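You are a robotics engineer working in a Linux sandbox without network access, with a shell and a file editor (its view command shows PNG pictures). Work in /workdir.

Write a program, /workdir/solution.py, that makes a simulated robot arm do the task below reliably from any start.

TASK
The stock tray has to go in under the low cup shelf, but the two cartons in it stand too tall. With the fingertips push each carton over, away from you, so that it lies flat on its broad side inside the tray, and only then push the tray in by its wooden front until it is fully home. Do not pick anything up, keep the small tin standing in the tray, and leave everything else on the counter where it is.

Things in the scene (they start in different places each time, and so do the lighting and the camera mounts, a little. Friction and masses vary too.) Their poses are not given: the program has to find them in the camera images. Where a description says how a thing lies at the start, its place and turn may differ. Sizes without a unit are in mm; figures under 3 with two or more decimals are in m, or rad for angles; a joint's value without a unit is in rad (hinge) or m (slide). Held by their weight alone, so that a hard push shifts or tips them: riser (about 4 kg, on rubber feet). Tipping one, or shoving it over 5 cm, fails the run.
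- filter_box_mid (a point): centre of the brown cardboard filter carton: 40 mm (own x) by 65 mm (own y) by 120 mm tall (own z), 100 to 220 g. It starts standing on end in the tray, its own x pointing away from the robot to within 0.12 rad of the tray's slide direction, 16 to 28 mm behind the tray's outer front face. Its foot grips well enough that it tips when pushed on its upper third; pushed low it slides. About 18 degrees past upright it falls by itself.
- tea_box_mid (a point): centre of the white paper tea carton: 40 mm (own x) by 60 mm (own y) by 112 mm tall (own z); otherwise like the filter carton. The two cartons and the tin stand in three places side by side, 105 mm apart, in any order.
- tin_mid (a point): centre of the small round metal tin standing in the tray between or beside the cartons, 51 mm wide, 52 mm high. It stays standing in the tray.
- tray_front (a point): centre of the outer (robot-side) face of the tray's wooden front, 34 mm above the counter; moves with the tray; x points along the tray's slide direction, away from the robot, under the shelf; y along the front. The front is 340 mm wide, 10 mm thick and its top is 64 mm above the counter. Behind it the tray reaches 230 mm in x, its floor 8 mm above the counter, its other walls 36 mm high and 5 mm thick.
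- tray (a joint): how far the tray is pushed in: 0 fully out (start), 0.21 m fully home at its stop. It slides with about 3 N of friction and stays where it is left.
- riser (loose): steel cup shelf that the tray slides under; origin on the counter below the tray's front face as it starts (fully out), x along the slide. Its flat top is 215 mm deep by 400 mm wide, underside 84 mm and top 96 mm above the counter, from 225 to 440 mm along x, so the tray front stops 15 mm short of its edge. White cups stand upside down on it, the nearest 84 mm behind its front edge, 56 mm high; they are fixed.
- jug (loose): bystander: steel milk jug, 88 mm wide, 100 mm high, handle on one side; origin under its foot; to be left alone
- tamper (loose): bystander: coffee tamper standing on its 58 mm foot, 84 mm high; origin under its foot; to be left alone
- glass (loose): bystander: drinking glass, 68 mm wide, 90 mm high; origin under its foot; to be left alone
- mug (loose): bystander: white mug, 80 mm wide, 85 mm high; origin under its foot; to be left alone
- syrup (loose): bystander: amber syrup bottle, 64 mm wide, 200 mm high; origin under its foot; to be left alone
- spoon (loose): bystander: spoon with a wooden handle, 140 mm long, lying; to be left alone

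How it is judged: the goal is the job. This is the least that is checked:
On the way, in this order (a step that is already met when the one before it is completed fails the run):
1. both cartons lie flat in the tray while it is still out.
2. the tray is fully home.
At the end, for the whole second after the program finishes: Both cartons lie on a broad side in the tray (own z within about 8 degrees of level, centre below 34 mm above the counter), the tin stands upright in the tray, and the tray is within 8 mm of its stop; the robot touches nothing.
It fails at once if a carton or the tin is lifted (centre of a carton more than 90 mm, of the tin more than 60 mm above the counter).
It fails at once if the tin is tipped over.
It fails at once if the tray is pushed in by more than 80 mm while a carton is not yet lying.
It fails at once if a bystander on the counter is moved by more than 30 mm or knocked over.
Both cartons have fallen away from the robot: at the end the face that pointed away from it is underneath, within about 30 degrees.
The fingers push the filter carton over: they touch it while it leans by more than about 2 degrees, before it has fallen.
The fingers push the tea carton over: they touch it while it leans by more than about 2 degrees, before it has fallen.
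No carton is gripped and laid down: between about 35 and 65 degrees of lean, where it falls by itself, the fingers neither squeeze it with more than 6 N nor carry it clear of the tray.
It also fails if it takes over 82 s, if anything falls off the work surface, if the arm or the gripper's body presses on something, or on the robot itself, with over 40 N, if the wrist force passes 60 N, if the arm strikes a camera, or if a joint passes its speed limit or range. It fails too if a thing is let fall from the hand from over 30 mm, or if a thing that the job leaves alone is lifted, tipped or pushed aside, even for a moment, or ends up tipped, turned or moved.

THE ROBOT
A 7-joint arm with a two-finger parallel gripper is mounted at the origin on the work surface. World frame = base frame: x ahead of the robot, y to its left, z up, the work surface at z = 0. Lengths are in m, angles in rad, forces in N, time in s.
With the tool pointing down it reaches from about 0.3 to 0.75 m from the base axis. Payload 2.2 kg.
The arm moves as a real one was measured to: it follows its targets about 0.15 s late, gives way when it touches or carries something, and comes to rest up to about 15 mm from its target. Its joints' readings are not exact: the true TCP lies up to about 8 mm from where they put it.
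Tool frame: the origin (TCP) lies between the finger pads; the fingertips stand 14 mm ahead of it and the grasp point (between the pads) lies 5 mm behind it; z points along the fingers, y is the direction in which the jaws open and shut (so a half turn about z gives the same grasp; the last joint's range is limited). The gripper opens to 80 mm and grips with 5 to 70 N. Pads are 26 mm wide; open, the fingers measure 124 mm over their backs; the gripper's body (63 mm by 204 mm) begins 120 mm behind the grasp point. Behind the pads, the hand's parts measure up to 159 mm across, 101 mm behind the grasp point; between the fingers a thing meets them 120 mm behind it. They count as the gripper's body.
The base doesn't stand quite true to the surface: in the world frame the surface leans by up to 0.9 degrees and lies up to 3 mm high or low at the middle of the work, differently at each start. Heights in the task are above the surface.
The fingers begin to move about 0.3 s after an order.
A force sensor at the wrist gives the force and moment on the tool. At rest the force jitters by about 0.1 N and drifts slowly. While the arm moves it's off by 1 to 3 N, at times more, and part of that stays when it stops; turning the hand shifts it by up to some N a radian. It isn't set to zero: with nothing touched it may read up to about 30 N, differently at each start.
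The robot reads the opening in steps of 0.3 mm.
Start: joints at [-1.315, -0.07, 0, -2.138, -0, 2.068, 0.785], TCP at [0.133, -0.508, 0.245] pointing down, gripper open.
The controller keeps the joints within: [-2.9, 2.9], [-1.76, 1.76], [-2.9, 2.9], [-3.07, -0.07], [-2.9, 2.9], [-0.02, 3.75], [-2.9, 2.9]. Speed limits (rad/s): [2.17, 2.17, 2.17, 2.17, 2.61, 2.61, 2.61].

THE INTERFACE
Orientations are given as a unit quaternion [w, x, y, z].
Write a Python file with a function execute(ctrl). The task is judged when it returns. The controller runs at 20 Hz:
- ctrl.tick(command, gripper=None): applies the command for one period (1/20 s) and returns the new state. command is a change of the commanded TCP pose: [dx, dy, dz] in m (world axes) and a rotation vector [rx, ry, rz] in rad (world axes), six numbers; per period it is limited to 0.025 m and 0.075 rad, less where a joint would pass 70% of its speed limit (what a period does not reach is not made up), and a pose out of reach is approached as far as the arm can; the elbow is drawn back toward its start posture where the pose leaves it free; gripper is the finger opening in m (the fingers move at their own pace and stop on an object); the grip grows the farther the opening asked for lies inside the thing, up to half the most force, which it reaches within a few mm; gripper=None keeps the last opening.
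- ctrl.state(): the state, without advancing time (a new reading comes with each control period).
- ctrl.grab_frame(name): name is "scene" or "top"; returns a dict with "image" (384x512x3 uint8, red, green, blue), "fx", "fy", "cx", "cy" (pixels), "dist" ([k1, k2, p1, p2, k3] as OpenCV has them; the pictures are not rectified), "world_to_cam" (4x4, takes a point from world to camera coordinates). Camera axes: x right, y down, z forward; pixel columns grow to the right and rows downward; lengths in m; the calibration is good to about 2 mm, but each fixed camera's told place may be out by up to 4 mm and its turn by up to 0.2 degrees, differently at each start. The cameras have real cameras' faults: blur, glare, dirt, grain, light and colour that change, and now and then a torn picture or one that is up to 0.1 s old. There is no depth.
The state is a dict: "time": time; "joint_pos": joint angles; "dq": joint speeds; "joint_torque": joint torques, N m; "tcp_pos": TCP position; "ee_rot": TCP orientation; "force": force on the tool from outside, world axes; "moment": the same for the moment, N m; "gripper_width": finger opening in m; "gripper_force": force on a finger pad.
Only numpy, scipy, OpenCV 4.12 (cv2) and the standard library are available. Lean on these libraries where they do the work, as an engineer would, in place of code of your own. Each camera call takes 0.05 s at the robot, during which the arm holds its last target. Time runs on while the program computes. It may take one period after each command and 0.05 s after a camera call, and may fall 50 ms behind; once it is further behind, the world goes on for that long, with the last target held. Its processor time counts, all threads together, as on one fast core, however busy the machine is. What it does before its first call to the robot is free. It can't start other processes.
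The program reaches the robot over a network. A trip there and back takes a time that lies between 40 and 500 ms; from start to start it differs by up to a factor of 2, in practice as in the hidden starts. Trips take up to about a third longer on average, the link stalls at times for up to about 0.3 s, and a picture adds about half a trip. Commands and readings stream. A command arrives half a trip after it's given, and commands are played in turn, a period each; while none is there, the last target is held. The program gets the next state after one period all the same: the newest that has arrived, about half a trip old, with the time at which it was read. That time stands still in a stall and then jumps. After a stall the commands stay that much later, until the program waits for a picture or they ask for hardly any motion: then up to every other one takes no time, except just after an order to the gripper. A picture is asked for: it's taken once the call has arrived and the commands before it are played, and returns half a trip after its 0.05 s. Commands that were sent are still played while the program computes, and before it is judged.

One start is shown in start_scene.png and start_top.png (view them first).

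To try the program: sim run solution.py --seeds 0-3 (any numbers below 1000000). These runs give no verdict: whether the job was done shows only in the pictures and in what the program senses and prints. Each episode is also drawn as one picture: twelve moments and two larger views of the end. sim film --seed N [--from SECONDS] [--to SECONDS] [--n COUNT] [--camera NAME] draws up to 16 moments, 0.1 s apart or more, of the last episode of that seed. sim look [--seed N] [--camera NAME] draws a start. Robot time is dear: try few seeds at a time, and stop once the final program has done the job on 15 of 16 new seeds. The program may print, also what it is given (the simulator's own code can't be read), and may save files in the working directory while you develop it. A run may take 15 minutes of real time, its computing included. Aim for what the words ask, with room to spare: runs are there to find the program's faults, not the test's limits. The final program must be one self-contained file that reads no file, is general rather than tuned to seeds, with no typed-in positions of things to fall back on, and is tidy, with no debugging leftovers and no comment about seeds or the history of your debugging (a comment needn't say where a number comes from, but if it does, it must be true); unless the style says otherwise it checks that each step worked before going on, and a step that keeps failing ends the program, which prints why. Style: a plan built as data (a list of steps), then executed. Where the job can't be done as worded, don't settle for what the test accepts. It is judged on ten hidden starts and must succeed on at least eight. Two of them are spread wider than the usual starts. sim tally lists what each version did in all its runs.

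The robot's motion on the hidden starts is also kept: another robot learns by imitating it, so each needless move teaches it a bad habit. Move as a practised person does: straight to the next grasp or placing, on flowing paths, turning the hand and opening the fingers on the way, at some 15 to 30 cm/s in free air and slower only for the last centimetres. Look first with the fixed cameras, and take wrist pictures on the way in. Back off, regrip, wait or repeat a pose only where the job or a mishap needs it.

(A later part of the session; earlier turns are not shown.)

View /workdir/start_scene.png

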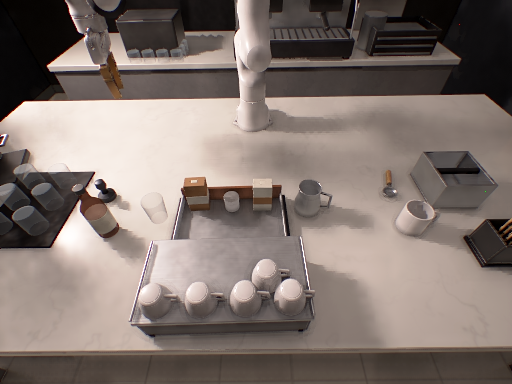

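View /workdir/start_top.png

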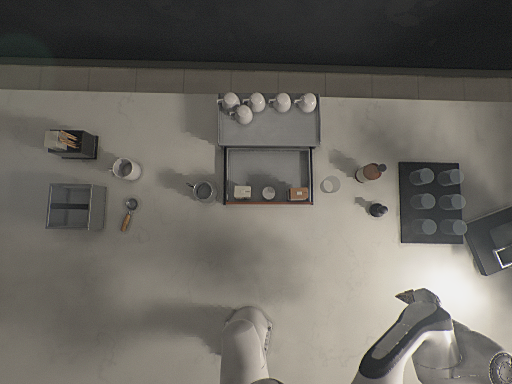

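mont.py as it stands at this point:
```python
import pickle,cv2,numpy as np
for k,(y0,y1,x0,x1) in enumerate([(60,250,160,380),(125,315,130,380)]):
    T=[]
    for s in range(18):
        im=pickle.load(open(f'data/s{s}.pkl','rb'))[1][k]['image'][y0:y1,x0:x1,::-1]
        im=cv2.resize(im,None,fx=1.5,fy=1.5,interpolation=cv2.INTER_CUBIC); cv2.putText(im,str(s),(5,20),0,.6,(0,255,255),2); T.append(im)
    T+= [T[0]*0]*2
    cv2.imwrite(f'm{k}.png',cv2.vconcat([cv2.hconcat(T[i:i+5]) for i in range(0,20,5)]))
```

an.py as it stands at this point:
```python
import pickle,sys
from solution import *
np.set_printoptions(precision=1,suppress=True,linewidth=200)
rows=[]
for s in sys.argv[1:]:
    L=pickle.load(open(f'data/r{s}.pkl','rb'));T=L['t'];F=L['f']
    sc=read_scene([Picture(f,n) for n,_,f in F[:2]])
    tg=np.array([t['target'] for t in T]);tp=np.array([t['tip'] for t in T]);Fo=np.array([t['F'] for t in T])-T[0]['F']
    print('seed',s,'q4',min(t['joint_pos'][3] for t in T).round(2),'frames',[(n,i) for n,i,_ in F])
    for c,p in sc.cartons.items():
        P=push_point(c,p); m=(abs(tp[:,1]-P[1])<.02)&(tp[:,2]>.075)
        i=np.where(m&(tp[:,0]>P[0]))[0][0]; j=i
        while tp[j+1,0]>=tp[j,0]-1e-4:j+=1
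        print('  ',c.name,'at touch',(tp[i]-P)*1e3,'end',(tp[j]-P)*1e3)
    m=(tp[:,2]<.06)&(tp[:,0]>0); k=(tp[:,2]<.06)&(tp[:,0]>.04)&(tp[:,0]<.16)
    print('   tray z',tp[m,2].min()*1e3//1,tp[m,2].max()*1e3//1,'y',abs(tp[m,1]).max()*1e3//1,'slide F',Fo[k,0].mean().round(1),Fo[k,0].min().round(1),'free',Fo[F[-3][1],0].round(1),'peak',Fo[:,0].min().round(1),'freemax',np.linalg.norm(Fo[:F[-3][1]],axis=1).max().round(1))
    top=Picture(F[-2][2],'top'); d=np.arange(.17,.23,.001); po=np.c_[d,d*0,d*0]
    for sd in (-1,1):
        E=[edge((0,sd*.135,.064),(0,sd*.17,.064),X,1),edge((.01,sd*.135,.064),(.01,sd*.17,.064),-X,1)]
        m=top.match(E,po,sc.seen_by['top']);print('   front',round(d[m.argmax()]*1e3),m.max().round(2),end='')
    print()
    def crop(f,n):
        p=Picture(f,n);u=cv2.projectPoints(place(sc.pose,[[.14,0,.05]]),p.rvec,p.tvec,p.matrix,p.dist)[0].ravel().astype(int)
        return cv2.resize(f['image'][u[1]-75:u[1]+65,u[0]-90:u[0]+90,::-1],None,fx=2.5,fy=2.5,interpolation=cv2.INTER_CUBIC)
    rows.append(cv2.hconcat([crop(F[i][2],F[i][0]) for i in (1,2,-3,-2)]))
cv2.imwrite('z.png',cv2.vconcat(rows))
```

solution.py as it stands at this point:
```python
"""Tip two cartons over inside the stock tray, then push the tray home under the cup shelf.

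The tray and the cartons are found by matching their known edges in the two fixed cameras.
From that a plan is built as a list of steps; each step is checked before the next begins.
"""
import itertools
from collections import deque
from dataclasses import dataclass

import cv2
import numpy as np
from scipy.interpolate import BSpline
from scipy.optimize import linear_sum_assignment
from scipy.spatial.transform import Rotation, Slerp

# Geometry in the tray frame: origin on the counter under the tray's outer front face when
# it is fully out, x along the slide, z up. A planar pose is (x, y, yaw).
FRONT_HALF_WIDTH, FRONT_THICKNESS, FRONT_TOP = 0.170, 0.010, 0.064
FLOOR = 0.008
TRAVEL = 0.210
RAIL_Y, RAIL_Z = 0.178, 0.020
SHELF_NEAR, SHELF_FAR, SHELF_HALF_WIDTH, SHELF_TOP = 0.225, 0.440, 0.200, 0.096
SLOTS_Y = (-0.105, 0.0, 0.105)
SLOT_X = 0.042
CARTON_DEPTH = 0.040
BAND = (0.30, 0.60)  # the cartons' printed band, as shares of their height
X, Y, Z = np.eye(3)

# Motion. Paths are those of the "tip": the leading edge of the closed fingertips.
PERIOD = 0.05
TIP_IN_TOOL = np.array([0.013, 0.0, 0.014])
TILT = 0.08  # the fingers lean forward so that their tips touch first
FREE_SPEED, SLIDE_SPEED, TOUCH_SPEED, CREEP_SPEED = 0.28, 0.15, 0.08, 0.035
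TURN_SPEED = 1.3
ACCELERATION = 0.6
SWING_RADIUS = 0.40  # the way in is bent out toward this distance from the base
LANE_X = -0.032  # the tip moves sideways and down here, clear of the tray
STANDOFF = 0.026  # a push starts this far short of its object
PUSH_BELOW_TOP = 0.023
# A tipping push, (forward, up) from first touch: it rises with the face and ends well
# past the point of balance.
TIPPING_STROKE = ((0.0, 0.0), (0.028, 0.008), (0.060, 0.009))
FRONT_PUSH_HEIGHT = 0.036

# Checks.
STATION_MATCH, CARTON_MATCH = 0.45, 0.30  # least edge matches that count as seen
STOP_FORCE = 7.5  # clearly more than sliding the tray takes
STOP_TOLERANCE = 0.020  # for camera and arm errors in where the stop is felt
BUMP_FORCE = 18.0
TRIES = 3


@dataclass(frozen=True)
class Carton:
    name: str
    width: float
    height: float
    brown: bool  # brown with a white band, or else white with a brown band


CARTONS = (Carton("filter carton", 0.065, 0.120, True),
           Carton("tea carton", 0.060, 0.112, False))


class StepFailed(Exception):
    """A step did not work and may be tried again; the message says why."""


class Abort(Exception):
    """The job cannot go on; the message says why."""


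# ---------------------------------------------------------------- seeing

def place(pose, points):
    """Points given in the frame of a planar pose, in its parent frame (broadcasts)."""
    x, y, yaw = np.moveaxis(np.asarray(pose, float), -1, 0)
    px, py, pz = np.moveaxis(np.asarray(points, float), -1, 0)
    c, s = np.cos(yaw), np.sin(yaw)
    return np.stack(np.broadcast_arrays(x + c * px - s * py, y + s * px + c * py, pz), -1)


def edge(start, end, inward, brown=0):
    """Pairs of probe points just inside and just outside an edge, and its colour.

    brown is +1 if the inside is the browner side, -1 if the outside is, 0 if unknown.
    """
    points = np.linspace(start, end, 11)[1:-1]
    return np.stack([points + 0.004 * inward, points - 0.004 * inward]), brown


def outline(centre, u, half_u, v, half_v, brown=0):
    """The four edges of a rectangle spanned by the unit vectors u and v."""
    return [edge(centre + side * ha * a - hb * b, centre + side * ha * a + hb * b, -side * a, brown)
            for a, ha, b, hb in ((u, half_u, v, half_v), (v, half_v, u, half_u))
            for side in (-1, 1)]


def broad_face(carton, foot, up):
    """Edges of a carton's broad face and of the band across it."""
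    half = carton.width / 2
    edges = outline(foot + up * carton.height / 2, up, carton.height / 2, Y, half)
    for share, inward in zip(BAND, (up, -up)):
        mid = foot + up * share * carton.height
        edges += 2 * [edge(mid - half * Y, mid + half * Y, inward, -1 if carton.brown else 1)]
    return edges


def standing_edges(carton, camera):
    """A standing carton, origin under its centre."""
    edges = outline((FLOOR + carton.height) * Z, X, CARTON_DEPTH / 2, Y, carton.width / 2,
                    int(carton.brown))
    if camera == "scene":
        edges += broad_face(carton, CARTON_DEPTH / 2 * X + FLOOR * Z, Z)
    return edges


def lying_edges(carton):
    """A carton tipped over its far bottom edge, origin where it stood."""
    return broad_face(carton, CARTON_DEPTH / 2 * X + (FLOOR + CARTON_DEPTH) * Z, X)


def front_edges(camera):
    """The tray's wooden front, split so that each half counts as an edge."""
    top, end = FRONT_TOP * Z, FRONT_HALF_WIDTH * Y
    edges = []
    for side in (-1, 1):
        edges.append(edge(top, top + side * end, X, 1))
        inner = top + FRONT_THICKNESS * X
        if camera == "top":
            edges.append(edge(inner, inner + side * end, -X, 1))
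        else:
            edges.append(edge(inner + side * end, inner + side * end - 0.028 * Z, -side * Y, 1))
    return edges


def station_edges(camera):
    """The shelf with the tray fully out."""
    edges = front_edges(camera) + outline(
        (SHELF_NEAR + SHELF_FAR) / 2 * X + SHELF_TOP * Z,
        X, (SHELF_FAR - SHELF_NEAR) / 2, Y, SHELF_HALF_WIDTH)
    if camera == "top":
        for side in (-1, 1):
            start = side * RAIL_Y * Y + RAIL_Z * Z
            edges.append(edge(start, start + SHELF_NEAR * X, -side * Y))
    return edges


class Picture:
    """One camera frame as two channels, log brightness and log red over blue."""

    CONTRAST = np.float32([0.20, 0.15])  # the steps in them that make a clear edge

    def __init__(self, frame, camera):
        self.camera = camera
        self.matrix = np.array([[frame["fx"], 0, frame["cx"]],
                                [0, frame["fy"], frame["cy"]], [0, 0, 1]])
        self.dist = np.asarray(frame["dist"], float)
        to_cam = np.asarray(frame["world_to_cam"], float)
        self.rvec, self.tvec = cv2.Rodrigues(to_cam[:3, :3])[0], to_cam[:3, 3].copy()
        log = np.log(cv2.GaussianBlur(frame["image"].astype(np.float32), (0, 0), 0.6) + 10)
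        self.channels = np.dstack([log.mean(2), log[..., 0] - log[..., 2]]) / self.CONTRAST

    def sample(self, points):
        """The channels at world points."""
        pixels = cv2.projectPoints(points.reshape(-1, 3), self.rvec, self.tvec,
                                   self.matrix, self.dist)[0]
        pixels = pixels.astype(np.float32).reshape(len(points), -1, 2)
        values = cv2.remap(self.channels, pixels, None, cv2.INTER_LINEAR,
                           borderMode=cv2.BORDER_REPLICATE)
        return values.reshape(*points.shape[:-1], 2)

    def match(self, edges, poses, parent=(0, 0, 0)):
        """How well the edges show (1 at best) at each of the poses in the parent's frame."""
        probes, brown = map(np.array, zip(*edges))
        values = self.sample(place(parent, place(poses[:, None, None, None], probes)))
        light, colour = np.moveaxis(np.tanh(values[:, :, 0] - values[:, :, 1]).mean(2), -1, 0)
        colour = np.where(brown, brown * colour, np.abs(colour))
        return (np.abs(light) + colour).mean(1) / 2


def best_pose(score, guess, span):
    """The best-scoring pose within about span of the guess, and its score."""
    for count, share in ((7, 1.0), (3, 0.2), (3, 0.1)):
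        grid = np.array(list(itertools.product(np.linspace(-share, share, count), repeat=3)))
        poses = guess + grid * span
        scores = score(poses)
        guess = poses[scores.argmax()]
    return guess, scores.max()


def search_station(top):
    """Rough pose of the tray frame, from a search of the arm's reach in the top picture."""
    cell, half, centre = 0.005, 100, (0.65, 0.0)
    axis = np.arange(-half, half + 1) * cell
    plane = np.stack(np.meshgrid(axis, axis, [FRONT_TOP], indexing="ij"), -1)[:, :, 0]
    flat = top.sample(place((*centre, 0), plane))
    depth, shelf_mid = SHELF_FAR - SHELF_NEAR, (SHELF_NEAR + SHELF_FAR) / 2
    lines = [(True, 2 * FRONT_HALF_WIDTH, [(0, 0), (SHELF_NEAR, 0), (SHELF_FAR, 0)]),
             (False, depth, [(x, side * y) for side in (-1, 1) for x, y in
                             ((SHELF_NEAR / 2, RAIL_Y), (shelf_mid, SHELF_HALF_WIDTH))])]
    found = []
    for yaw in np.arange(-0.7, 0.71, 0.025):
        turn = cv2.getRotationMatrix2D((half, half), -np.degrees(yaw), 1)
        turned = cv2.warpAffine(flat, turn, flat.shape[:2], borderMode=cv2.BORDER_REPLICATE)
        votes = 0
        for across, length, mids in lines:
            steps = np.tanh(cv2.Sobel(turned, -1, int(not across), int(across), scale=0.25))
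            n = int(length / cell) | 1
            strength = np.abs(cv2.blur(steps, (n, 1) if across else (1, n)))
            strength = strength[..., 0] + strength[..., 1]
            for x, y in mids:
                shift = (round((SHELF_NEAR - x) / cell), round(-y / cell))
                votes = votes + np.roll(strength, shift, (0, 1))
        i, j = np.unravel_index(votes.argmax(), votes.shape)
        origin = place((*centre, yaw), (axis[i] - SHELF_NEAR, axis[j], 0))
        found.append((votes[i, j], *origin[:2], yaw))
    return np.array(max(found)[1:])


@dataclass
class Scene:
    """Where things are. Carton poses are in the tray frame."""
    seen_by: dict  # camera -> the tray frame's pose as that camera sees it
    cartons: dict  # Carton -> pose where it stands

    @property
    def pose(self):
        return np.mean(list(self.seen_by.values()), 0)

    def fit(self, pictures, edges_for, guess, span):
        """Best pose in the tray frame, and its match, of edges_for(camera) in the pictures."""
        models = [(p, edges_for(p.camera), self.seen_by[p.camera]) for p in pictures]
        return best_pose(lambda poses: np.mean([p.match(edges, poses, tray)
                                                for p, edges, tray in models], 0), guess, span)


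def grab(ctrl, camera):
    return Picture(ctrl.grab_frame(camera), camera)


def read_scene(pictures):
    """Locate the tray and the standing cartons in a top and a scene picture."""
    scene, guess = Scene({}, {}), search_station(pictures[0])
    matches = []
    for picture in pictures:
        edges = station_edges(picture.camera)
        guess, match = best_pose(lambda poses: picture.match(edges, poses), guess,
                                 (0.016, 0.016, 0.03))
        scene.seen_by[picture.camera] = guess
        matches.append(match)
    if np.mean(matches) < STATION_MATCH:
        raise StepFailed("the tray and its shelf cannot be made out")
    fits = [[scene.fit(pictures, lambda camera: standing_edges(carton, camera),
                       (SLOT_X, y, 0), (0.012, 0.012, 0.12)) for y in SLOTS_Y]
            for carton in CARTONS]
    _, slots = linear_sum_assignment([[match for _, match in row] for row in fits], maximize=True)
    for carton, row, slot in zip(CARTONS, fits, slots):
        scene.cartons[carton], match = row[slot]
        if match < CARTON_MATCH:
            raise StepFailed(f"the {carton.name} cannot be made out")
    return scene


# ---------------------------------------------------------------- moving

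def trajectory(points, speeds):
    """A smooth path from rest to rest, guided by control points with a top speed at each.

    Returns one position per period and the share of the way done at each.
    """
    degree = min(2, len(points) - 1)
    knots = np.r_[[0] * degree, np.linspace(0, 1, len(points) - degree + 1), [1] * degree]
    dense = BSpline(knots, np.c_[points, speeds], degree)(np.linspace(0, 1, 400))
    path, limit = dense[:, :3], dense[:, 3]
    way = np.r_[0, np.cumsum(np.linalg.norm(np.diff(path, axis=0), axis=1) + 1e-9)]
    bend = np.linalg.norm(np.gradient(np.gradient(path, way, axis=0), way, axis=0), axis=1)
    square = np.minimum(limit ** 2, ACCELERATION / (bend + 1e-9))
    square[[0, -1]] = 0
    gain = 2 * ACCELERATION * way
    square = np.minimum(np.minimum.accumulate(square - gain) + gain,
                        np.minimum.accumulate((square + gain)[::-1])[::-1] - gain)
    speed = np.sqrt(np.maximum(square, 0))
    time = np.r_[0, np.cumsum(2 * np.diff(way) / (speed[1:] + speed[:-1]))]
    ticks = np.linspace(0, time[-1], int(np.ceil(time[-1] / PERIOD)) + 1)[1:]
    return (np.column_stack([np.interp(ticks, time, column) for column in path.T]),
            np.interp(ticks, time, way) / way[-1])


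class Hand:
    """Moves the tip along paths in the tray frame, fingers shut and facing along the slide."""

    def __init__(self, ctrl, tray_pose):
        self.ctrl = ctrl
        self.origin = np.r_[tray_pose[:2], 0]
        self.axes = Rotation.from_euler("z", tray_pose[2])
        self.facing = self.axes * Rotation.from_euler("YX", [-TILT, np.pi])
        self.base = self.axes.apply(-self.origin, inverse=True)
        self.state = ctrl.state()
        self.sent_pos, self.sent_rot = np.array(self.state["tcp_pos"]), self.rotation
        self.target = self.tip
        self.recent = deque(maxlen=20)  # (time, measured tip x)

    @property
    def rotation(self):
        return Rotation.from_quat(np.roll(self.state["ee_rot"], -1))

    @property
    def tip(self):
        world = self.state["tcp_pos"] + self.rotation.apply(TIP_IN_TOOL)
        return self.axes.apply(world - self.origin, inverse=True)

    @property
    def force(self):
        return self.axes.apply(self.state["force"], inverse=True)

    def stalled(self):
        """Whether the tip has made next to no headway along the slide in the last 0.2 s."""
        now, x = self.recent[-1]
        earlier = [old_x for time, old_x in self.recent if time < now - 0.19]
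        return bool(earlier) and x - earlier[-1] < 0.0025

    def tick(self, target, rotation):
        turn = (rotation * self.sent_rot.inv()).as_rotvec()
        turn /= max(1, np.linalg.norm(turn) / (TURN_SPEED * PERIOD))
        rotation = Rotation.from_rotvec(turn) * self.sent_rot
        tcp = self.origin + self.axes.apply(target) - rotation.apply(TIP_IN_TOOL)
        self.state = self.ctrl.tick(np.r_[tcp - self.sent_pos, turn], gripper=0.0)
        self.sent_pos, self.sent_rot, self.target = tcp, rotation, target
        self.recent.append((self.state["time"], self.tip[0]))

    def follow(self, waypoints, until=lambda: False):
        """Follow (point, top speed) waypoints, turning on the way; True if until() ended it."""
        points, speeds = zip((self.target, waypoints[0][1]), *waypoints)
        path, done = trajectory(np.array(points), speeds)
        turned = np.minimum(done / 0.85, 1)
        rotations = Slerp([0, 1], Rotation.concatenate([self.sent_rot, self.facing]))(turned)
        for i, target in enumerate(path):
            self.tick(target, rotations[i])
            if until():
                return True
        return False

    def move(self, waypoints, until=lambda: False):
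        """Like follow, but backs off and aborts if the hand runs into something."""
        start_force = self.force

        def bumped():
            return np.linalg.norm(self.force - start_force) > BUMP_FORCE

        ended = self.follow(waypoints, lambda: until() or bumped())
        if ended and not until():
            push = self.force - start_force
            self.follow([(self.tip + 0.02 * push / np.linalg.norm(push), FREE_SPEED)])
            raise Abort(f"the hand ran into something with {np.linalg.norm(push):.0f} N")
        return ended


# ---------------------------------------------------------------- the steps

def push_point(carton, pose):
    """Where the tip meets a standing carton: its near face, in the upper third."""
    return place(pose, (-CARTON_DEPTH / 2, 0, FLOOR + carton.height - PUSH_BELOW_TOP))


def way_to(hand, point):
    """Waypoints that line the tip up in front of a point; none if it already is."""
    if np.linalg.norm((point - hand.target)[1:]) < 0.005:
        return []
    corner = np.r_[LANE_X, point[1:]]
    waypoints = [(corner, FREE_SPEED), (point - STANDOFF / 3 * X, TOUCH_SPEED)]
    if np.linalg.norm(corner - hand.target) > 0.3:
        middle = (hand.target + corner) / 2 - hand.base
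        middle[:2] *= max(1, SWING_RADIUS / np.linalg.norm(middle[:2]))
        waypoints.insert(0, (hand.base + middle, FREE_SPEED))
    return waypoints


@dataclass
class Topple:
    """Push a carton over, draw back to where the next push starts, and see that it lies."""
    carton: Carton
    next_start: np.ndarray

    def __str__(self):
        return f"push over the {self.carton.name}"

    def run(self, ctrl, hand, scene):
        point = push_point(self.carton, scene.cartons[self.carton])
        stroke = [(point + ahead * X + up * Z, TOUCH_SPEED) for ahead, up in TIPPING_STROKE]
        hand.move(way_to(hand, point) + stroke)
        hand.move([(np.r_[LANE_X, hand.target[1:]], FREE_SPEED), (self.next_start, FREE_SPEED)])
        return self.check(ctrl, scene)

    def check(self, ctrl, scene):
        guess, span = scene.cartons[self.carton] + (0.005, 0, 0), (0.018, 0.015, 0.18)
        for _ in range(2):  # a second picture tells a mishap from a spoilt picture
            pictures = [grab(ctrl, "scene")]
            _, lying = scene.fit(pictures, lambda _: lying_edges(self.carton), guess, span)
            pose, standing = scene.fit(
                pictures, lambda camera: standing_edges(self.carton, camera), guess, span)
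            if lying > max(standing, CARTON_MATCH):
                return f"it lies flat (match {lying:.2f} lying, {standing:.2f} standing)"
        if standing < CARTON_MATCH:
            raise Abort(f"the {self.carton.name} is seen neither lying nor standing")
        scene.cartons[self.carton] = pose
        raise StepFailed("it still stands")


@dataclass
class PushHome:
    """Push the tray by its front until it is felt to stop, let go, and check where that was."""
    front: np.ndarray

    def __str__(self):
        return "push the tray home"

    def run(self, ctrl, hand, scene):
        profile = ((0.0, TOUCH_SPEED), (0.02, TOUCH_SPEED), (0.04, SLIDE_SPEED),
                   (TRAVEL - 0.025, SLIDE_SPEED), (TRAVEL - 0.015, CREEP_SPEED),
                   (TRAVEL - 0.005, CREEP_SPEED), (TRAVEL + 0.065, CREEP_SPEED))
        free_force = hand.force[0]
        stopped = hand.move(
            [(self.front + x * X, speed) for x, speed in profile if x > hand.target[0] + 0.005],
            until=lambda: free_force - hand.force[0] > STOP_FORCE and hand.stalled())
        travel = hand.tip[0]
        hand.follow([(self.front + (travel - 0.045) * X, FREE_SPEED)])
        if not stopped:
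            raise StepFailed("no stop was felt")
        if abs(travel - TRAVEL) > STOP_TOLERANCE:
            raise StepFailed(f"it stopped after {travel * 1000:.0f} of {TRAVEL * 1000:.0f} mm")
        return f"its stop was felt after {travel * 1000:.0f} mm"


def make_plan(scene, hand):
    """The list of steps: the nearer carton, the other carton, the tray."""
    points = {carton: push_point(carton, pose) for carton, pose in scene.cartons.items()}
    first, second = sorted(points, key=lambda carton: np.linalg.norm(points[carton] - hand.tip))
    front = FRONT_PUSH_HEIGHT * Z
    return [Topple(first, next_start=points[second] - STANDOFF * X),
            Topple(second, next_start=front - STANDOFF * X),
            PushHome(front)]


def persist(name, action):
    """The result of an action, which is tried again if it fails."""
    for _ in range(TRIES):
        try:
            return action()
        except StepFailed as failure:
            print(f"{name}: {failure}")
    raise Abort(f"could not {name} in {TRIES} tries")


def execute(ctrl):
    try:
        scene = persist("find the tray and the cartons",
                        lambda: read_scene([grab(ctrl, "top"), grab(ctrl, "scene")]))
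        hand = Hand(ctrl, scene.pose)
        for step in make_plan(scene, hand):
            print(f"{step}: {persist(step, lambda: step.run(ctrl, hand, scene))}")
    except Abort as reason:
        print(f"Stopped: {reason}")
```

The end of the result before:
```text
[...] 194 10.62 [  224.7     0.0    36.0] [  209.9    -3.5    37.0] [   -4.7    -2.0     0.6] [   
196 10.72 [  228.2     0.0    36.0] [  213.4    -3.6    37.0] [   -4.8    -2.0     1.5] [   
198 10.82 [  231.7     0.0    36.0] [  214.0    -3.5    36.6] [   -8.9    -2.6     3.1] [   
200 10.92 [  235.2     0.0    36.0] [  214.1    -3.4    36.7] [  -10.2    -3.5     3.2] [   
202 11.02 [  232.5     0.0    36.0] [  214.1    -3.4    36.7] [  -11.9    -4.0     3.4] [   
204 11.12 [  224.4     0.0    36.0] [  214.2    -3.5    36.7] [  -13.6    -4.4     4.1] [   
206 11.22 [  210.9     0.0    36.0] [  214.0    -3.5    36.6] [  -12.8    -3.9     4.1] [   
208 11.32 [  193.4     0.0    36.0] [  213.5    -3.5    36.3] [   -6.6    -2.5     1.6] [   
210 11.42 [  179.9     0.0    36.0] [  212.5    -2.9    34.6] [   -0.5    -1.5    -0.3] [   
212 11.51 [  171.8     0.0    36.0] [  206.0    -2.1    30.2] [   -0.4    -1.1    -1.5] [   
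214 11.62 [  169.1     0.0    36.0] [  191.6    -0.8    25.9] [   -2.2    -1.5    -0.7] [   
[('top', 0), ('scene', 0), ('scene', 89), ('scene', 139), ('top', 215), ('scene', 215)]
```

```bash
cd /workdir; python3 - <<'E'
v=open('solution.py').read()
v=v.replace("PUSH_BELOW_TOP = 0.023","PUSH_BELOW_TOP = 0.026")
v=v.replace("STOP_TOLERANCE = 0.020  # for camera and arm errors in where the stop is felt","STOP_TOLERANCE = 0.015  # camera and arm errors may make the stop seem this early")
v=v.replace("if abs(travel - TRAVEL) > STOP_TOLERANCE:","if travel < TRAVEL - STOP_TOLERANCE:")
v=v.replace('''        hand.follow([(self.front + (travel - 0.045) * X, FREE_SPEED)])
''','''        hand.follow([(self.front + (travel - 0.025) * X, FREE_SPEED),
                     (self.front + (travel - 0.050) * X + 0.015 * Z, FREE_SPEED)])
''')
open('solution.py','w').write(v)
E
cat > t4.py <<'E'
from solution import *
import solution as S,pickle,inspect
np.set_printoptions(precision=3,suppress=True,linewidth=200)
src=inspect.getsource(search_station).replace("        i, j =","        V.append((yaw,votes))\n        i, j =");V=[];exec(src)
rng=np.random.default_rng(0)
def spoil(f,sc,name):
    p=Picture(f,name);u=cv2.projectPoints(place(sc.pose,[[rng.uniform(0,.2),rng.uniform(-.15,.15),.05]]),p.rvec,p.tvec,p.matrix,p.dist)[0].ravel()
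    yy,xx=np.mgrid[:384,:512];g=np.exp(-((xx-u[0])**2+(yy-u[1])**2)/2/rng.uniform(20,60)**2)[...,None]*rng.uniform(.2,.65)
    im=cv2.GaussianBlur(f['image'].astype(float),(0,0),rng.uniform(.3,1.2))*rng.uniform(.6,1.2)*rng.uniform(.85,1.15,3)
    im=im*(1-g)+g*rng.choice([90,240])+rng.normal(0,rng.uniform(2,8),im.shape)
    return dict(f,image=im.clip(0,255).astype(np.uint8))
bad=0;E=[]
for s in range(18):
    fr=pickle.load(open(f'data/s{s}.pkl','rb'))[1]
    V.clear();search_station(Picture(fr[0],'top'));k=np.argmax([v.max() for _,v in V]);i,j=np.unravel_index(V[k][1].argmax(),(201,201));b=V[k][1].max()
    A=np.max([v for y,v in V],0);A[max(0,i-14):i+15,max(0,j-14):j+15]=0;print(s,b.round(2),A.max().round(2),end=' | ')
    sc=read_scene([Picture(fr[0],'top'),Picture(fr[1],'scene')])
    for r in range(8):
        try: s2=read_scene([Picture(spoil(fr[2],sc,'top'),'top'),Picture(spoil(fr[3],sc,'scene'),'scene')])
        except StepFailed as e: print('\nFAIL',s,e);bad+=1;continue
        e=max(np.linalg.norm(place(sc.pose,push_point(c,sc.cartons[c]))-place(s2.pose,push_point(c,s2.cartons[c]))) for c in CARTONS);E.append(e)
        if e>.012: print('\nBAD',s,e,s2.pose-sc.pose);bad+=1
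print('\n',bad,np.percentile(E,[50,90,99]))
for s in (0,14,16,17,4):
    F=pickle.load(open(f'data/r{s}.pkl','rb'))['f'];sc=read_scene([Picture(f,n) for n,_,f in F[:2]])
    a,b=[cv2.cvtColor(F[i][2]['image'],cv2.COLOR_RGB2GRAY).astype(np.float32) for i in (1,-1)]
    p=Picture(F[1][2],'scene');u=cv2.projectPoints(place(sc.pose,[[.39,0,.12]]),p.rvec,p.tvec,p.matrix,p.dist)[0].ravel().astype(int)
    w=np.s_[u[1]-24:u[1]+40,u[0]-80:u[0]+80];print(s,'shelf shift px',np.array(cv2.findTransformECC(a[w],b[w],np.eye(2,3,dtype=np.float32),cv2.MOTION_TRANSLATION)[1][:,2]))
E
python3 t4.py
```

```text
0 7.06 3.85 | 
FAIL 0 the tray and its shelf cannot be made out
1 7.84 4.7 | 
FAIL 1 the tray and its shelf cannot be made out
2 8.04 4.7 | 
FAIL 2 the tray and its shelf cannot be made out

FAIL 2 the tray and its shelf cannot be made out
3 7.06 4.8 | 
FAIL 3 the tray and its shelf cannot be made out

FAIL 3 the tea carton cannot be made out
4 7.51 4.65 | 
FAIL 4 the tray and its shelf cannot be made out

FAIL 4 the tray and its shelf cannot be made out
5 7.92 4.12 | 
FAIL 5 the tray and its shelf cannot be made out

FAIL 5 the tray and its shelf cannot be made out
6 7.96 4.73 | 7 7.65 4.11 | 
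FAIL 7 the tray and its shelf cannot be made out
8 7.34 4.55 | 
FAIL 8 the tray and its shelf cannot be made out

FAIL 8 the tea carton cannot be made out
9 8.17 4.71 | 
FAIL 9 the tray and its shelf cannot be made out
10 8.5 4.18 | 
FAIL 10 the tray and its shelf cannot be made out
11 7.61 4.47 | 12 7.45 4.47 | 
FAIL 12 the tea carton cannot be made out
13 7.87 4.54 | 14 7.13 4.44 | 15 7.62 4.31 | 16 6.95 4.42 | 
FAIL 16 the tea carton cannot be made out

FAIL 16 the tray and its shelf cannot be made out

FAIL 16 the tray and its shelf cannot be made out

FAIL 16 the tray and its shelf cannot be made out

FAIL 16 the tray and its shelf cannot be made out

FAIL 16 the tray and its shelf cannot be made out
17 8.01 4.22 | 
 22 [0.003 0.005 0.007]
0 shelf shift px [-0.006 -0.028]
14 shelf shift px [ 0.04  -0.714]
16 shelf shift px [-0.158  0.223]
17 shelf shift px [-0.005 -0.015]
4 shelf shift px [ 0.022 -0.041]
```

```bash
cd /workdir; cat > t5.py <<'E'
exec(open('t4.py').read().split('bad=0')[0])
S.STATION_MATCH=S.CARTON_MATCH=0
M=[];N=[];bad=0
for s in range(18):
    fr=pickle.load(open(f'data/s{s}.pkl','rb'))[1]
    P=[Picture(fr[0],'top'),Picture(fr[1],'scene')];sc=read_scene(P)
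    for r in range(3):
        g=sc.pose+rng.choice([-1,1],3)*rng.uniform(.04,.1,3)
        N.append(np.mean([best_pose(lambda q:p.match(station_edges(p.camera),q),g,(.016,.016,.03))[1] for p in P]))
    for r in range(14):
        P=[Picture(spoil(fr[2],sc,'top'),'top'),Picture(spoil(fr[3],sc,'scene'),'scene')];s2=read_scene(P)
        e=max(np.linalg.norm(place(sc.pose,push_point(c,sc.cartons[c]))-place(s2.pose,push_point(c,s2.cartons[c]))) for c in CARTONS)
        st=np.mean([p.match(station_edges(p.camera),s2.seen_by[p.camera][None])[0] for p in P])
        cm=min(np.mean([p.match(standing_edges(c,p.camera),q[None],s2.seen_by[p.camera])[0] for p in P]) for c,q in s2.cartons.items())
        M.append((e,st,cm))
        if e>.012: print('BAD',s,np.array(M[-1]),s2.pose-sc.pose)
print(len(M),np.percentile(M,[0,1,5,50,99],axis=0),'null',np.percentile(N,[50,90,100]))
for s in (0,4,14,16,17):
    F=pickle.load(open(f'data/r{s}.pkl','rb'))['f'];sc=read_scene([Picture(f,n) for n,_,f in F[:2]])
    a,b=[np.log(10+cv2.cvtColor(F[i][2]['image'],cv2.COLOR_RGB2GRAY).astype(np.float32)) for i in (1,-1)]
    a,b=[x-cv2.GaussianBlur(x,(0,0),2) for x in (a,b)]
    p=Picture(F[1][2],'scene');u=cv2.projectPoints(place(sc.pose,[[.39,0,.12]]),p.rvec,p.tvec,p.matrix,p.dist)[0].ravel().astype(int)
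    w=np.s_[u[1]-10:u[1]+40,u[0]-80:u[0]+80];print(s,'shelf shift px',np.array(cv2.findTransformECC(a[w],b[w],np.eye(2,3,dtype=np.float32),cv2.MOTION_TRANSLATION)[1][:,2]))
    fr=F
    out=[]
    for r in range(15):
        p=Picture(spoil(F[3][2],sc,'scene'),'scene')
        for c in CARTONS:
            g,sp=sc.cartons[c]+(.005,0,0),(.018,.015,.18)
            out.append([sc.fit([p],lambda _:lying_edges(c),g,sp)[1],sc.fit([p],lambda k:standing_edges(c,k),g,sp)[1]])
    out=np.array(out);print('   lying min',out[:,0].min().round(2),'margin min',(out[:,0]-out[:,1]).min().round(2))
E
python3 t5.py
```

```text
BAD 16 [0.097 0.369 0.219] [-0.001 -0.005 -0.012]
252 [[0.    0.325 0.205]
 [0.001 0.363 0.247]
 [0.001 0.405 0.304]
 [0.003 0.516 0.432]
 [0.009 0.65  0.572]] null [0.149 0.193 0.279]
0 shelf shift px [-0.05   0.228]
   lying min 0.28 margin min 0.17
4 shelf shift px [-0.046  0.079]
   lying min 0.38 margin min 0.22
14 shelf shift px [0.026 0.164]
   lying min 0.41 margin min 0.19
16 shelf shift px [0.006 0.051]
   lying min 0.14 margin min -0.0
17 shelf shift px [-0.02  0.08]
   lying min 0.32 margin min 0.21
```

```bash
cd /workdir; sed -i 's/STATION_MATCH, CARTON_MATCH = 0.45, 0.30/STATION_MATCH, CARTON_MATCH = 0.32, 0.23/' solution.py
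cat solution.py > retry.py; cat >> retry.py <<'E'

_run=Topple.run; _full=TIPPING_STROKE
def _r(self,*a):
    global TIPPING_STROKE
    TIPPING_STROKE=_full if getattr(self,'n',0) else ((0,0),(.004,0),(.008,.002))
    self.n=1
    return _run(self,*a)
Topple.run=_r
E
sim run retry.py --seeds 7
```

```text
seed 7: ran (20.43 s, 0.22 s of it while the program computed)
  peaks (forces smoothed over 0.04 s; joint_speed as a share of its limit): {'wrist_N': 13.91, 'joint_speed': 0.35}
  printed:
    push over the tea carton: it still stands
    push over the tea carton: it lies flat (match 0.78 lying, 0.39 standing)
    push over the filter carton: it still stands
    push over the filter carton: it lies flat (match 0.85 lying, 0.38 standing)
    push the tray home: its stop was felt after 217 mm
seed 7 drawn, picture: /workdir/pics/film_24_7.png
1 run
```

View /workdir/pics/film_24_7.png

```bash
cd /workdir; cat solution.py; awk 'length>100' solution.py
```

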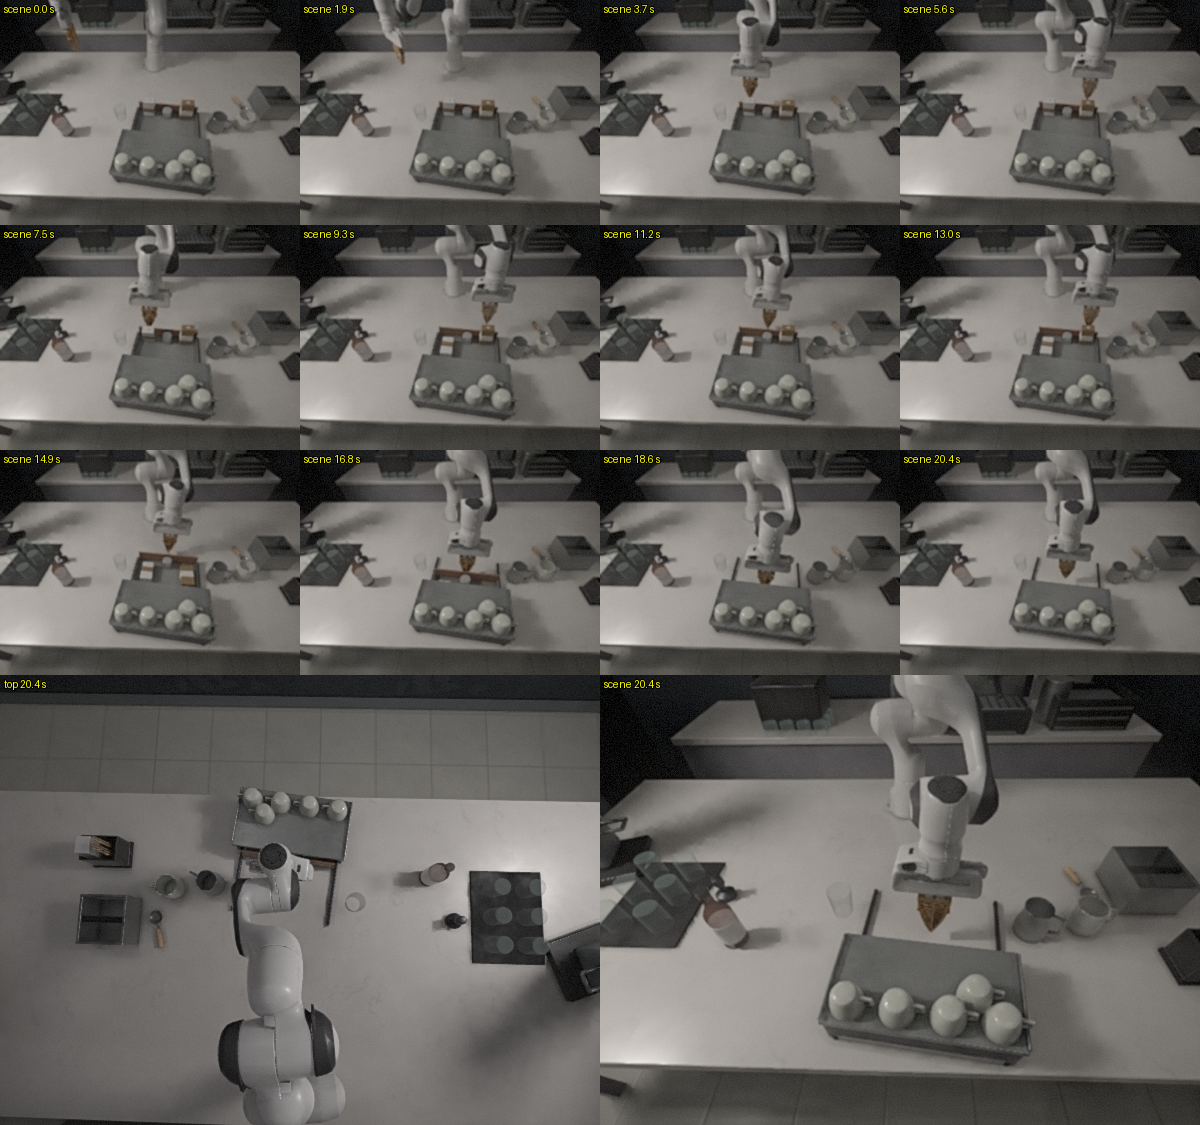

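```text
"""Tip two cartons over inside the stock tray, then push the tray home under the cup shelf.

The tray and the cartons are found by matching their known edges in the two fixed cameras.
From that a plan is built as a list of steps; each step is checked before the next begins.
"""
import itertools
from collections import deque
from dataclasses import dataclass

import cv2
import numpy as np
from scipy.interpolate import BSpline
from scipy.optimize import linear_sum_assignment
from scipy.spatial.transform import Rotation, Slerp

# Geometry in the tray frame: origin on the counter under the tray's outer front face when
# it is fully out, x along the slide, z up. A planar pose is (x, y, yaw).
FRONT_HALF_WIDTH, FRONT_THICKNESS, FRONT_TOP = 0.170, 0.010, 0.064
FLOOR = 0.008
TRAVEL = 0.210
RAIL_Y, RAIL_Z = 0.178, 0.020
SHELF_NEAR, SHELF_FAR, SHELF_HALF_WIDTH, SHELF_TOP = 0.225, 0.440, 0.200, 0.096
SLOTS_Y = (-0.105, 0.0, 0.105)
SLOT_X = 0.042
CARTON_DEPTH = 0.040
BAND = (0.30, 0.60)  # the cartons' printed band, as shares of their height
X, Y, Z = np.eye(3)

# Motion. Paths are those of the "tip": the leading edge of the closed fingertips.
PERIOD = 0.05
TIP_IN_TOOL = np.array([0.013, 0.0, 0.014])
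TILT = 0.08  # the fingers lean forward so that their tips touch first
FREE_SPEED, SLIDE_SPEED, TOUCH_SPEED, CREEP_SPEED = 0.28, 0.15, 0.08, 0.035
TURN_SPEED = 1.3
ACCELERATION = 0.6
SWING_RADIUS = 0.40  # the way in is bent out toward this distance from the base
LANE_X = -0.032  # the tip moves sideways and down here, clear of the tray
STANDOFF = 0.026  # a push starts this far short of its object
PUSH_BELOW_TOP = 0.026
# A tipping push, (forward, up) from first touch: it rises with the face and ends well
# past the point of balance.
TIPPING_STROKE = ((0.0, 0.0), (0.028, 0.008), (0.060, 0.009))
FRONT_PUSH_HEIGHT = 0.036

# Checks.
STATION_MATCH, CARTON_MATCH = 0.32, 0.23  # least edge matches that count as seen
STOP_FORCE = 7.5  # clearly more than sliding the tray takes
STOP_TOLERANCE = 0.015  # camera and arm errors may make the stop seem this early
BUMP_FORCE = 18.0
TRIES = 3


@dataclass(frozen=True)
class Carton:
    name: str
    width: float
    height: float
    brown: bool  # brown with a white band, or else white with a brown band


CARTONS = (Carton("filter carton", 0.065, 0.120, True),
           Carton("tea carton", 0.060, 0.112, False))


class StepFailed(Exception):
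    """A step did not work and may be tried again; the message says why."""


class Abort(Exception):
    """The job cannot go on; the message says why."""


# ---------------------------------------------------------------- seeing

def place(pose, points):
    """Points given in the frame of a planar pose, in its parent frame (broadcasts)."""
    x, y, yaw = np.moveaxis(np.asarray(pose, float), -1, 0)
    px, py, pz = np.moveaxis(np.asarray(points, float), -1, 0)
    c, s = np.cos(yaw), np.sin(yaw)
    return np.stack(np.broadcast_arrays(x + c * px - s * py, y + s * px + c * py, pz), -1)


def edge(start, end, inward, brown=0):
    """Pairs of probe points just inside and just outside an edge, and its colour.

    brown is +1 if the inside is the browner side, -1 if the outside is, 0 if unknown.
    """
    points = np.linspace(start, end, 11)[1:-1]
    return np.stack([points + 0.004 * inward, points - 0.004 * inward]), brown


def outline(centre, u, half_u, v, half_v, brown=0):
    """The four edges of a rectangle spanned by the unit vectors u and v."""
    return [edge(centre + side * ha * a - hb * b, centre + side * ha * a + hb * b, -side * a, brown)
            for a, ha, b, hb in ((u, half_u, v, half_v), (v, half_v, u, half_u))
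            for side in (-1, 1)]


def broad_face(carton, foot, up):
    """Edges of a carton's broad face and of the band across it."""
    half = carton.width / 2
    edges = outline(foot + up * carton.height / 2, up, carton.height / 2, Y, half)
    for share, inward in zip(BAND, (up, -up)):
        mid = foot + up * share * carton.height
        edges += 2 * [edge(mid - half * Y, mid + half * Y, inward, -1 if carton.brown else 1)]
    return edges


def standing_edges(carton, camera):
    """A standing carton, origin under its centre."""
    edges = outline((FLOOR + carton.height) * Z, X, CARTON_DEPTH / 2, Y, carton.width / 2,
                    int(carton.brown))
    if camera == "scene":
        edges += broad_face(carton, CARTON_DEPTH / 2 * X + FLOOR * Z, Z)
    return edges


def lying_edges(carton):
    """A carton tipped over its far bottom edge, origin where it stood."""
    return broad_face(carton, CARTON_DEPTH / 2 * X + (FLOOR + CARTON_DEPTH) * Z, X)


def front_edges(camera):
    """The tray's wooden front, split so that each half counts as an edge."""
    top, end = FRONT_TOP * Z, FRONT_HALF_WIDTH * Y
    edges = []
    for side in (-1, 1):
        edges.append(edge(top, top + side * end, X, 1))
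        inner = top + FRONT_THICKNESS * X
        if camera == "top":
            edges.append(edge(inner, inner + side * end, -X, 1))
        else:
            edges.append(edge(inner + side * end, inner + side * end - 0.028 * Z, -side * Y, 1))
    return edges


def station_edges(camera):
    """The shelf with the tray fully out."""
    edges = front_edges(camera) + outline(
        (SHELF_NEAR + SHELF_FAR) / 2 * X + SHELF_TOP * Z,
        X, (SHELF_FAR - SHELF_NEAR) / 2, Y, SHELF_HALF_WIDTH)
    if camera == "top":
        for side in (-1, 1):
            start = side * RAIL_Y * Y + RAIL_Z * Z
            edges.append(edge(start, start + SHELF_NEAR * X, -side * Y))
    return edges


class Picture:
    """One camera frame as two channels, log brightness and log red over blue."""

    CONTRAST = np.float32([0.20, 0.15])  # the steps in them that make a clear edge

    def __init__(self, frame, camera):
        self.camera = camera
        self.matrix = np.array([[frame["fx"], 0, frame["cx"]],
                                [0, frame["fy"], frame["cy"]], [0, 0, 1]])
        self.dist = np.asarray(frame["dist"], float)
        to_cam = np.asarray(frame["world_to_cam"], float)
        self.rvec, self.tvec = cv2.Rodrigues(to_cam[:3, :3])[0], to_cam[:3, 3].copy()
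        log = np.log(cv2.GaussianBlur(frame["image"].astype(np.float32), (0, 0), 0.6) + 10)
        self.channels = np.dstack([log.mean(2), log[..., 0] - log[..., 2]]) / self.CONTRAST

    def sample(self, points):
        """The channels at world points."""
        pixels = cv2.projectPoints(points.reshape(-1, 3), self.rvec, self.tvec,
                                   self.matrix, self.dist)[0]
        pixels = pixels.astype(np.float32).reshape(len(points), -1, 2)
        values = cv2.remap(self.channels, pixels, None, cv2.INTER_LINEAR,
                           borderMode=cv2.BORDER_REPLICATE)
        return values.reshape(*points.shape[:-1], 2)

    def match(self, edges, poses, parent=(0, 0, 0)):
        """How well the edges show (1 at best) at each of the poses in the parent's frame."""
        probes, brown = map(np.array, zip(*edges))
        values = self.sample(place(parent, place(poses[:, None, None, None], probes)))
        light, colour = np.moveaxis(np.tanh(values[:, :, 0] - values[:, :, 1]).mean(2), -1, 0)
        colour = np.where(brown, brown * colour, np.abs(colour))
        return (np.abs(light) + colour).mean(1) / 2


def best_pose(score, guess, span):
    """The best-scoring pose within about span of the guess, and its score."""
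    for count, share in ((7, 1.0), (3, 0.2), (3, 0.1)):
        grid = np.array(list(itertools.product(np.linspace(-share, share, count), repeat=3)))
        poses = guess + grid * span
        scores = score(poses)
        guess = poses[scores.argmax()]
    return guess, scores.max()


def search_station(top):
    """Rough pose of the tray frame, from a search of the arm's reach in the top picture."""
    cell, half, centre = 0.005, 100, (0.65, 0.0)
    axis = np.arange(-half, half + 1) * cell
    plane = np.stack(np.meshgrid(axis, axis, [FRONT_TOP], indexing="ij"), -1)[:, :, 0]
    flat = top.sample(place((*centre, 0), plane))
    depth, shelf_mid = SHELF_FAR - SHELF_NEAR, (SHELF_NEAR + SHELF_FAR) / 2
    lines = [(True, 2 * FRONT_HALF_WIDTH, [(0, 0), (SHELF_NEAR, 0), (SHELF_FAR, 0)]),
             (False, depth, [(x, side * y) for side in (-1, 1) for x, y in
                             ((SHELF_NEAR / 2, RAIL_Y), (shelf_mid, SHELF_HALF_WIDTH))])]
    found = []
    for yaw in np.arange(-0.7, 0.71, 0.025):
        turn = cv2.getRotationMatrix2D((half, half), -np.degrees(yaw), 1)
        turned = cv2.warpAffine(flat, turn, flat.shape[:2], borderMode=cv2.BORDER_REPLICATE)
        votes = 0
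        for across, length, mids in lines:
            steps = np.tanh(cv2.Sobel(turned, -1, int(not across), int(across), scale=0.25))
            n = int(length / cell) | 1
            strength = np.abs(cv2.blur(steps, (n, 1) if across else (1, n)))
            strength = strength[..., 0] + strength[..., 1]
            for x, y in mids:
                shift = (round((SHELF_NEAR - x) / cell), round(-y / cell))
                votes = votes + np.roll(strength, shift, (0, 1))
        i, j = np.unravel_index(votes.argmax(), votes.shape)
        origin = place((*centre, yaw), (axis[i] - SHELF_NEAR, axis[j], 0))
        found.append((votes[i, j], *origin[:2], yaw))
    return np.array(max(found)[1:])


@dataclass
class Scene:
    """Where things are. Carton poses are in the tray frame."""
    seen_by: dict  # camera -> the tray frame's pose as that camera sees it
    cartons: dict  # Carton -> pose where it stands

    @property
    def pose(self):
        return np.mean(list(self.seen_by.values()), 0)

    def fit(self, pictures, edges_for, guess, span):
        """Best pose in the tray frame, and its match, of edges_for(camera) in the pictures."""
        models = [(p, edges_for(p.camera), self.seen_by[p.camera]) for p in pictures]
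        return best_pose(lambda poses: np.mean([p.match(edges, poses, tray)
                                                for p, edges, tray in models], 0), guess, span)


def grab(ctrl, camera):
    return Picture(ctrl.grab_frame(camera), camera)


def read_scene(pictures):
    """Locate the tray and the standing cartons in a top and a scene picture."""
    scene, guess = Scene({}, {}), search_station(pictures[0])
    matches = []
    for picture in pictures:
        edges = station_edges(picture.camera)
        guess, match = best_pose(lambda poses: picture.match(edges, poses), guess,
                                 (0.016, 0.016, 0.03))
        scene.seen_by[picture.camera] = guess
        matches.append(match)
    if np.mean(matches) < STATION_MATCH:
        raise StepFailed("the tray and its shelf cannot be made out")
    fits = [[scene.fit(pictures, lambda camera: standing_edges(carton, camera),
                       (SLOT_X, y, 0), (0.012, 0.012, 0.12)) for y in SLOTS_Y]
            for carton in CARTONS]
    _, slots = linear_sum_assignment([[match for _, match in row] for row in fits], maximize=True)
    for carton, row, slot in zip(CARTONS, fits, slots):
        scene.cartons[carton], match = row[slot]
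        if match < CARTON_MATCH:
            raise StepFailed(f"the {carton.name} cannot be made out")
    return scene


# ---------------------------------------------------------------- moving

def trajectory(points, speeds):
    """A smooth path from rest to rest, guided by control points with a top speed at each.

    Returns one position per period and the share of the way done at each.
    """
    degree = min(2, len(points) - 1)
    knots = np.r_[[0] * degree, np.linspace(0, 1, len(points) - degree + 1), [1] * degree]
    dense = BSpline(knots, np.c_[points, speeds], degree)(np.linspace(0, 1, 400))
    path, limit = dense[:, :3], dense[:, 3]
    way = np.r_[0, np.cumsum(np.linalg.norm(np.diff(path, axis=0), axis=1) + 1e-9)]
    bend = np.linalg.norm(np.gradient(np.gradient(path, way, axis=0), way, axis=0), axis=1)
    square = np.minimum(limit ** 2, ACCELERATION / (bend + 1e-9))
    square[[0, -1]] = 0
    gain = 2 * ACCELERATION * way
    square = np.minimum(np.minimum.accumulate(square - gain) + gain,
                        np.minimum.accumulate((square + gain)[::-1])[::-1] - gain)
    speed = np.sqrt(np.maximum(square, 0))
    time = np.r_[0, np.cumsum(2 * np.diff(way) / (speed[1:] + speed[:-1]))]
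    ticks = np.linspace(0, time[-1], int(np.ceil(time[-1] / PERIOD)) + 1)[1:]
    return (np.column_stack([np.interp(ticks, time, column) for column in path.T]),
            np.interp(ticks, time, way) / way[-1])


class Hand:
    """Moves the tip along paths in the tray frame, fingers shut and facing along the slide."""

    def __init__(self, ctrl, tray_pose):
        self.ctrl = ctrl
        self.origin = np.r_[tray_pose[:2], 0]
        self.axes = Rotation.from_euler("z", tray_pose[2])
        self.facing = self.axes * Rotation.from_euler("YX", [-TILT, np.pi])
        self.base = self.axes.apply(-self.origin, inverse=True)
        self.state = ctrl.state()
        self.sent_pos, self.sent_rot = np.array(self.state["tcp_pos"]), self.rotation
        self.target = self.tip
        self.recent = deque(maxlen=20)  # (time, measured tip x)

    @property
    def rotation(self):
        return Rotation.from_quat(np.roll(self.state["ee_rot"], -1))

    @property
    def tip(self):
        world = self.state["tcp_pos"] + self.rotation.apply(TIP_IN_TOOL)
        return self.axes.apply(world - self.origin, inverse=True)

    @property
    def force(self):
        return self.axes.apply(self.state["force"], inverse=True)

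    def stalled(self):
        """Whether the tip has made next to no headway along the slide in the last 0.2 s."""
        now, x = self.recent[-1]
        earlier = [old_x for time, old_x in self.recent if time < now - 0.19]
        return bool(earlier) and x - earlier[-1] < 0.0025

    def tick(self, target, rotation):
        turn = (rotation * self.sent_rot.inv()).as_rotvec()
        turn /= max(1, np.linalg.norm(turn) / (TURN_SPEED * PERIOD))
        rotation = Rotation.from_rotvec(turn) * self.sent_rot
        tcp = self.origin + self.axes.apply(target) - rotation.apply(TIP_IN_TOOL)
        self.state = self.ctrl.tick(np.r_[tcp - self.sent_pos, turn], gripper=0.0)
        self.sent_pos, self.sent_rot, self.target = tcp, rotation, target
        self.recent.append((self.state["time"], self.tip[0]))

    def follow(self, waypoints, until=lambda: False):
        """Follow (point, top speed) waypoints, turning on the way; True if until() ended it."""
        points, speeds = zip((self.target, waypoints[0][1]), *waypoints)
        path, done = trajectory(np.array(points), speeds)
        turned = np.minimum(done / 0.85, 1)
        rotations = Slerp([0, 1], Rotation.concatenate([self.sent_rot, self.facing]))(turned)
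        for i, target in enumerate(path):
            self.tick(target, rotations[i])
            if until():
                return True
        return False

    def move(self, waypoints, until=lambda: False):
        """Like follow, but backs off and aborts if the hand runs into something."""
        start_force = self.force

        def bumped():
            return np.linalg.norm(self.force - start_force) > BUMP_FORCE

        ended = self.follow(waypoints, lambda: until() or bumped())
        if ended and not until():
            push = self.force - start_force
            self.follow([(self.tip + 0.02 * push / np.linalg.norm(push), FREE_SPEED)])
            raise Abort(f"the hand ran into something with {np.linalg.norm(push):.0f} N")
        return ended


# ---------------------------------------------------------------- the steps

def push_point(carton, pose):
    """Where the tip meets a standing carton: its near face, in the upper third."""
    return place(pose, (-CARTON_DEPTH / 2, 0, FLOOR + carton.height - PUSH_BELOW_TOP))


def way_to(hand, point):
    """Waypoints that line the tip up in front of a point; none if it already is."""
    if np.linalg.norm((point - hand.target)[1:]) < 0.005:
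        return []
    corner = np.r_[LANE_X, point[1:]]
    waypoints = [(corner, FREE_SPEED), (point - STANDOFF / 3 * X, TOUCH_SPEED)]
    if np.linalg.norm(corner - hand.target) > 0.3:
        middle = (hand.target + corner) / 2 - hand.base
        middle[:2] *= max(1, SWING_RADIUS / np.linalg.norm(middle[:2]))
        waypoints.insert(0, (hand.base + middle, FREE_SPEED))
    return waypoints


@dataclass
class Topple:
    """Push a carton over, draw back to where the next push starts, and see that it lies."""
    carton: Carton
    next_start: np.ndarray

    def __str__(self):
        return f"push over the {self.carton.name}"

    def run(self, ctrl, hand, scene):
        point = push_point(self.carton, scene.cartons[self.carton])
        stroke = [(point + ahead * X + up * Z, TOUCH_SPEED) for ahead, up in TIPPING_STROKE]
        hand.move(way_to(hand, point) + stroke)
        hand.move([(np.r_[LANE_X, hand.target[1:]], FREE_SPEED), (self.next_start, FREE_SPEED)])
        return self.check(ctrl, scene)

    def check(self, ctrl, scene):
        guess, span = scene.cartons[self.carton] + (0.005, 0, 0), (0.018, 0.015, 0.18)
        for _ in range(2):  # a second picture tells a mishap from a spoilt picture
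            pictures = [grab(ctrl, "scene")]
            _, lying = scene.fit(pictures, lambda _: lying_edges(self.carton), guess, span)
            pose, standing = scene.fit(
                pictures, lambda camera: standing_edges(self.carton, camera), guess, span)
            if lying > max(standing, CARTON_MATCH):
                return f"it lies flat (match {lying:.2f} lying, {standing:.2f} standing)"
        if standing < CARTON_MATCH:
            raise Abort(f"the {self.carton.name} is seen neither lying nor standing")
        scene.cartons[self.carton] = pose
        raise StepFailed("it still stands")


@dataclass
class PushHome:
    """Push the tray by its front until it is felt to stop, let go, and check where that was."""
    front: np.ndarray

    def __str__(self):
        return "push the tray home"

    def run(self, ctrl, hand, scene):
        profile = ((0.0, TOUCH_SPEED), (0.02, TOUCH_SPEED), (0.04, SLIDE_SPEED),
                   (TRAVEL - 0.025, SLIDE_SPEED), (TRAVEL - 0.015, CREEP_SPEED),
                   (TRAVEL - 0.005, CREEP_SPEED), (TRAVEL + 0.065, CREEP_SPEED))
        free_force = hand.force[0]
        stopped = hand.move(
            [(self.front + x * X, speed) for x, speed in profile if x > hand.target[0] + 0.005],
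            until=lambda: free_force - hand.force[0] > STOP_FORCE and hand.stalled())
        travel = hand.tip[0]
        hand.follow([(self.front + (travel - 0.025) * X, FREE_SPEED),
                     (self.front + (travel - 0.050) * X + 0.015 * Z, FREE_SPEED)])
        if not stopped:
            raise StepFailed("no stop was felt")
        if travel < TRAVEL - STOP_TOLERANCE:
            raise StepFailed(f"it stopped after {travel * 1000:.0f} of {TRAVEL * 1000:.0f} mm")
        return f"its stop was felt after {travel * 1000:.0f} mm"


def make_plan(scene, hand):
    """The list of steps: the nearer carton, the other carton, the tray."""
    points = {carton: push_point(carton, pose) for carton, pose in scene.cartons.items()}
    first, second = sorted(points, key=lambda carton: np.linalg.norm(points[carton] - hand.tip))
    front = FRONT_PUSH_HEIGHT * Z
    return [Topple(first, next_start=points[second] - STANDOFF * X),
            Topple(second, next_start=front - STANDOFF * X),
            PushHome(front)]


def persist(name, action):
    """The result of an action, which is tried again if it fails."""
    for _ in range(TRIES):
        try:
            return action()
        except StepFailed as failure:
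            print(f"{name}: {failure}")
    raise Abort(f"could not {name} in {TRIES} tries")


def execute(ctrl):
    try:
        scene = persist("find the tray and the cartons",
                        lambda: read_scene([grab(ctrl, "top"), grab(ctrl, "scene")]))
        hand = Hand(ctrl, scene.pose)
        for step in make_plan(scene, hand):
            print(f"{step}: {persist(step, lambda: step.run(ctrl, hand, scene))}")
    except Abort as reason:
        print(f"Stopped: {reason}")
```

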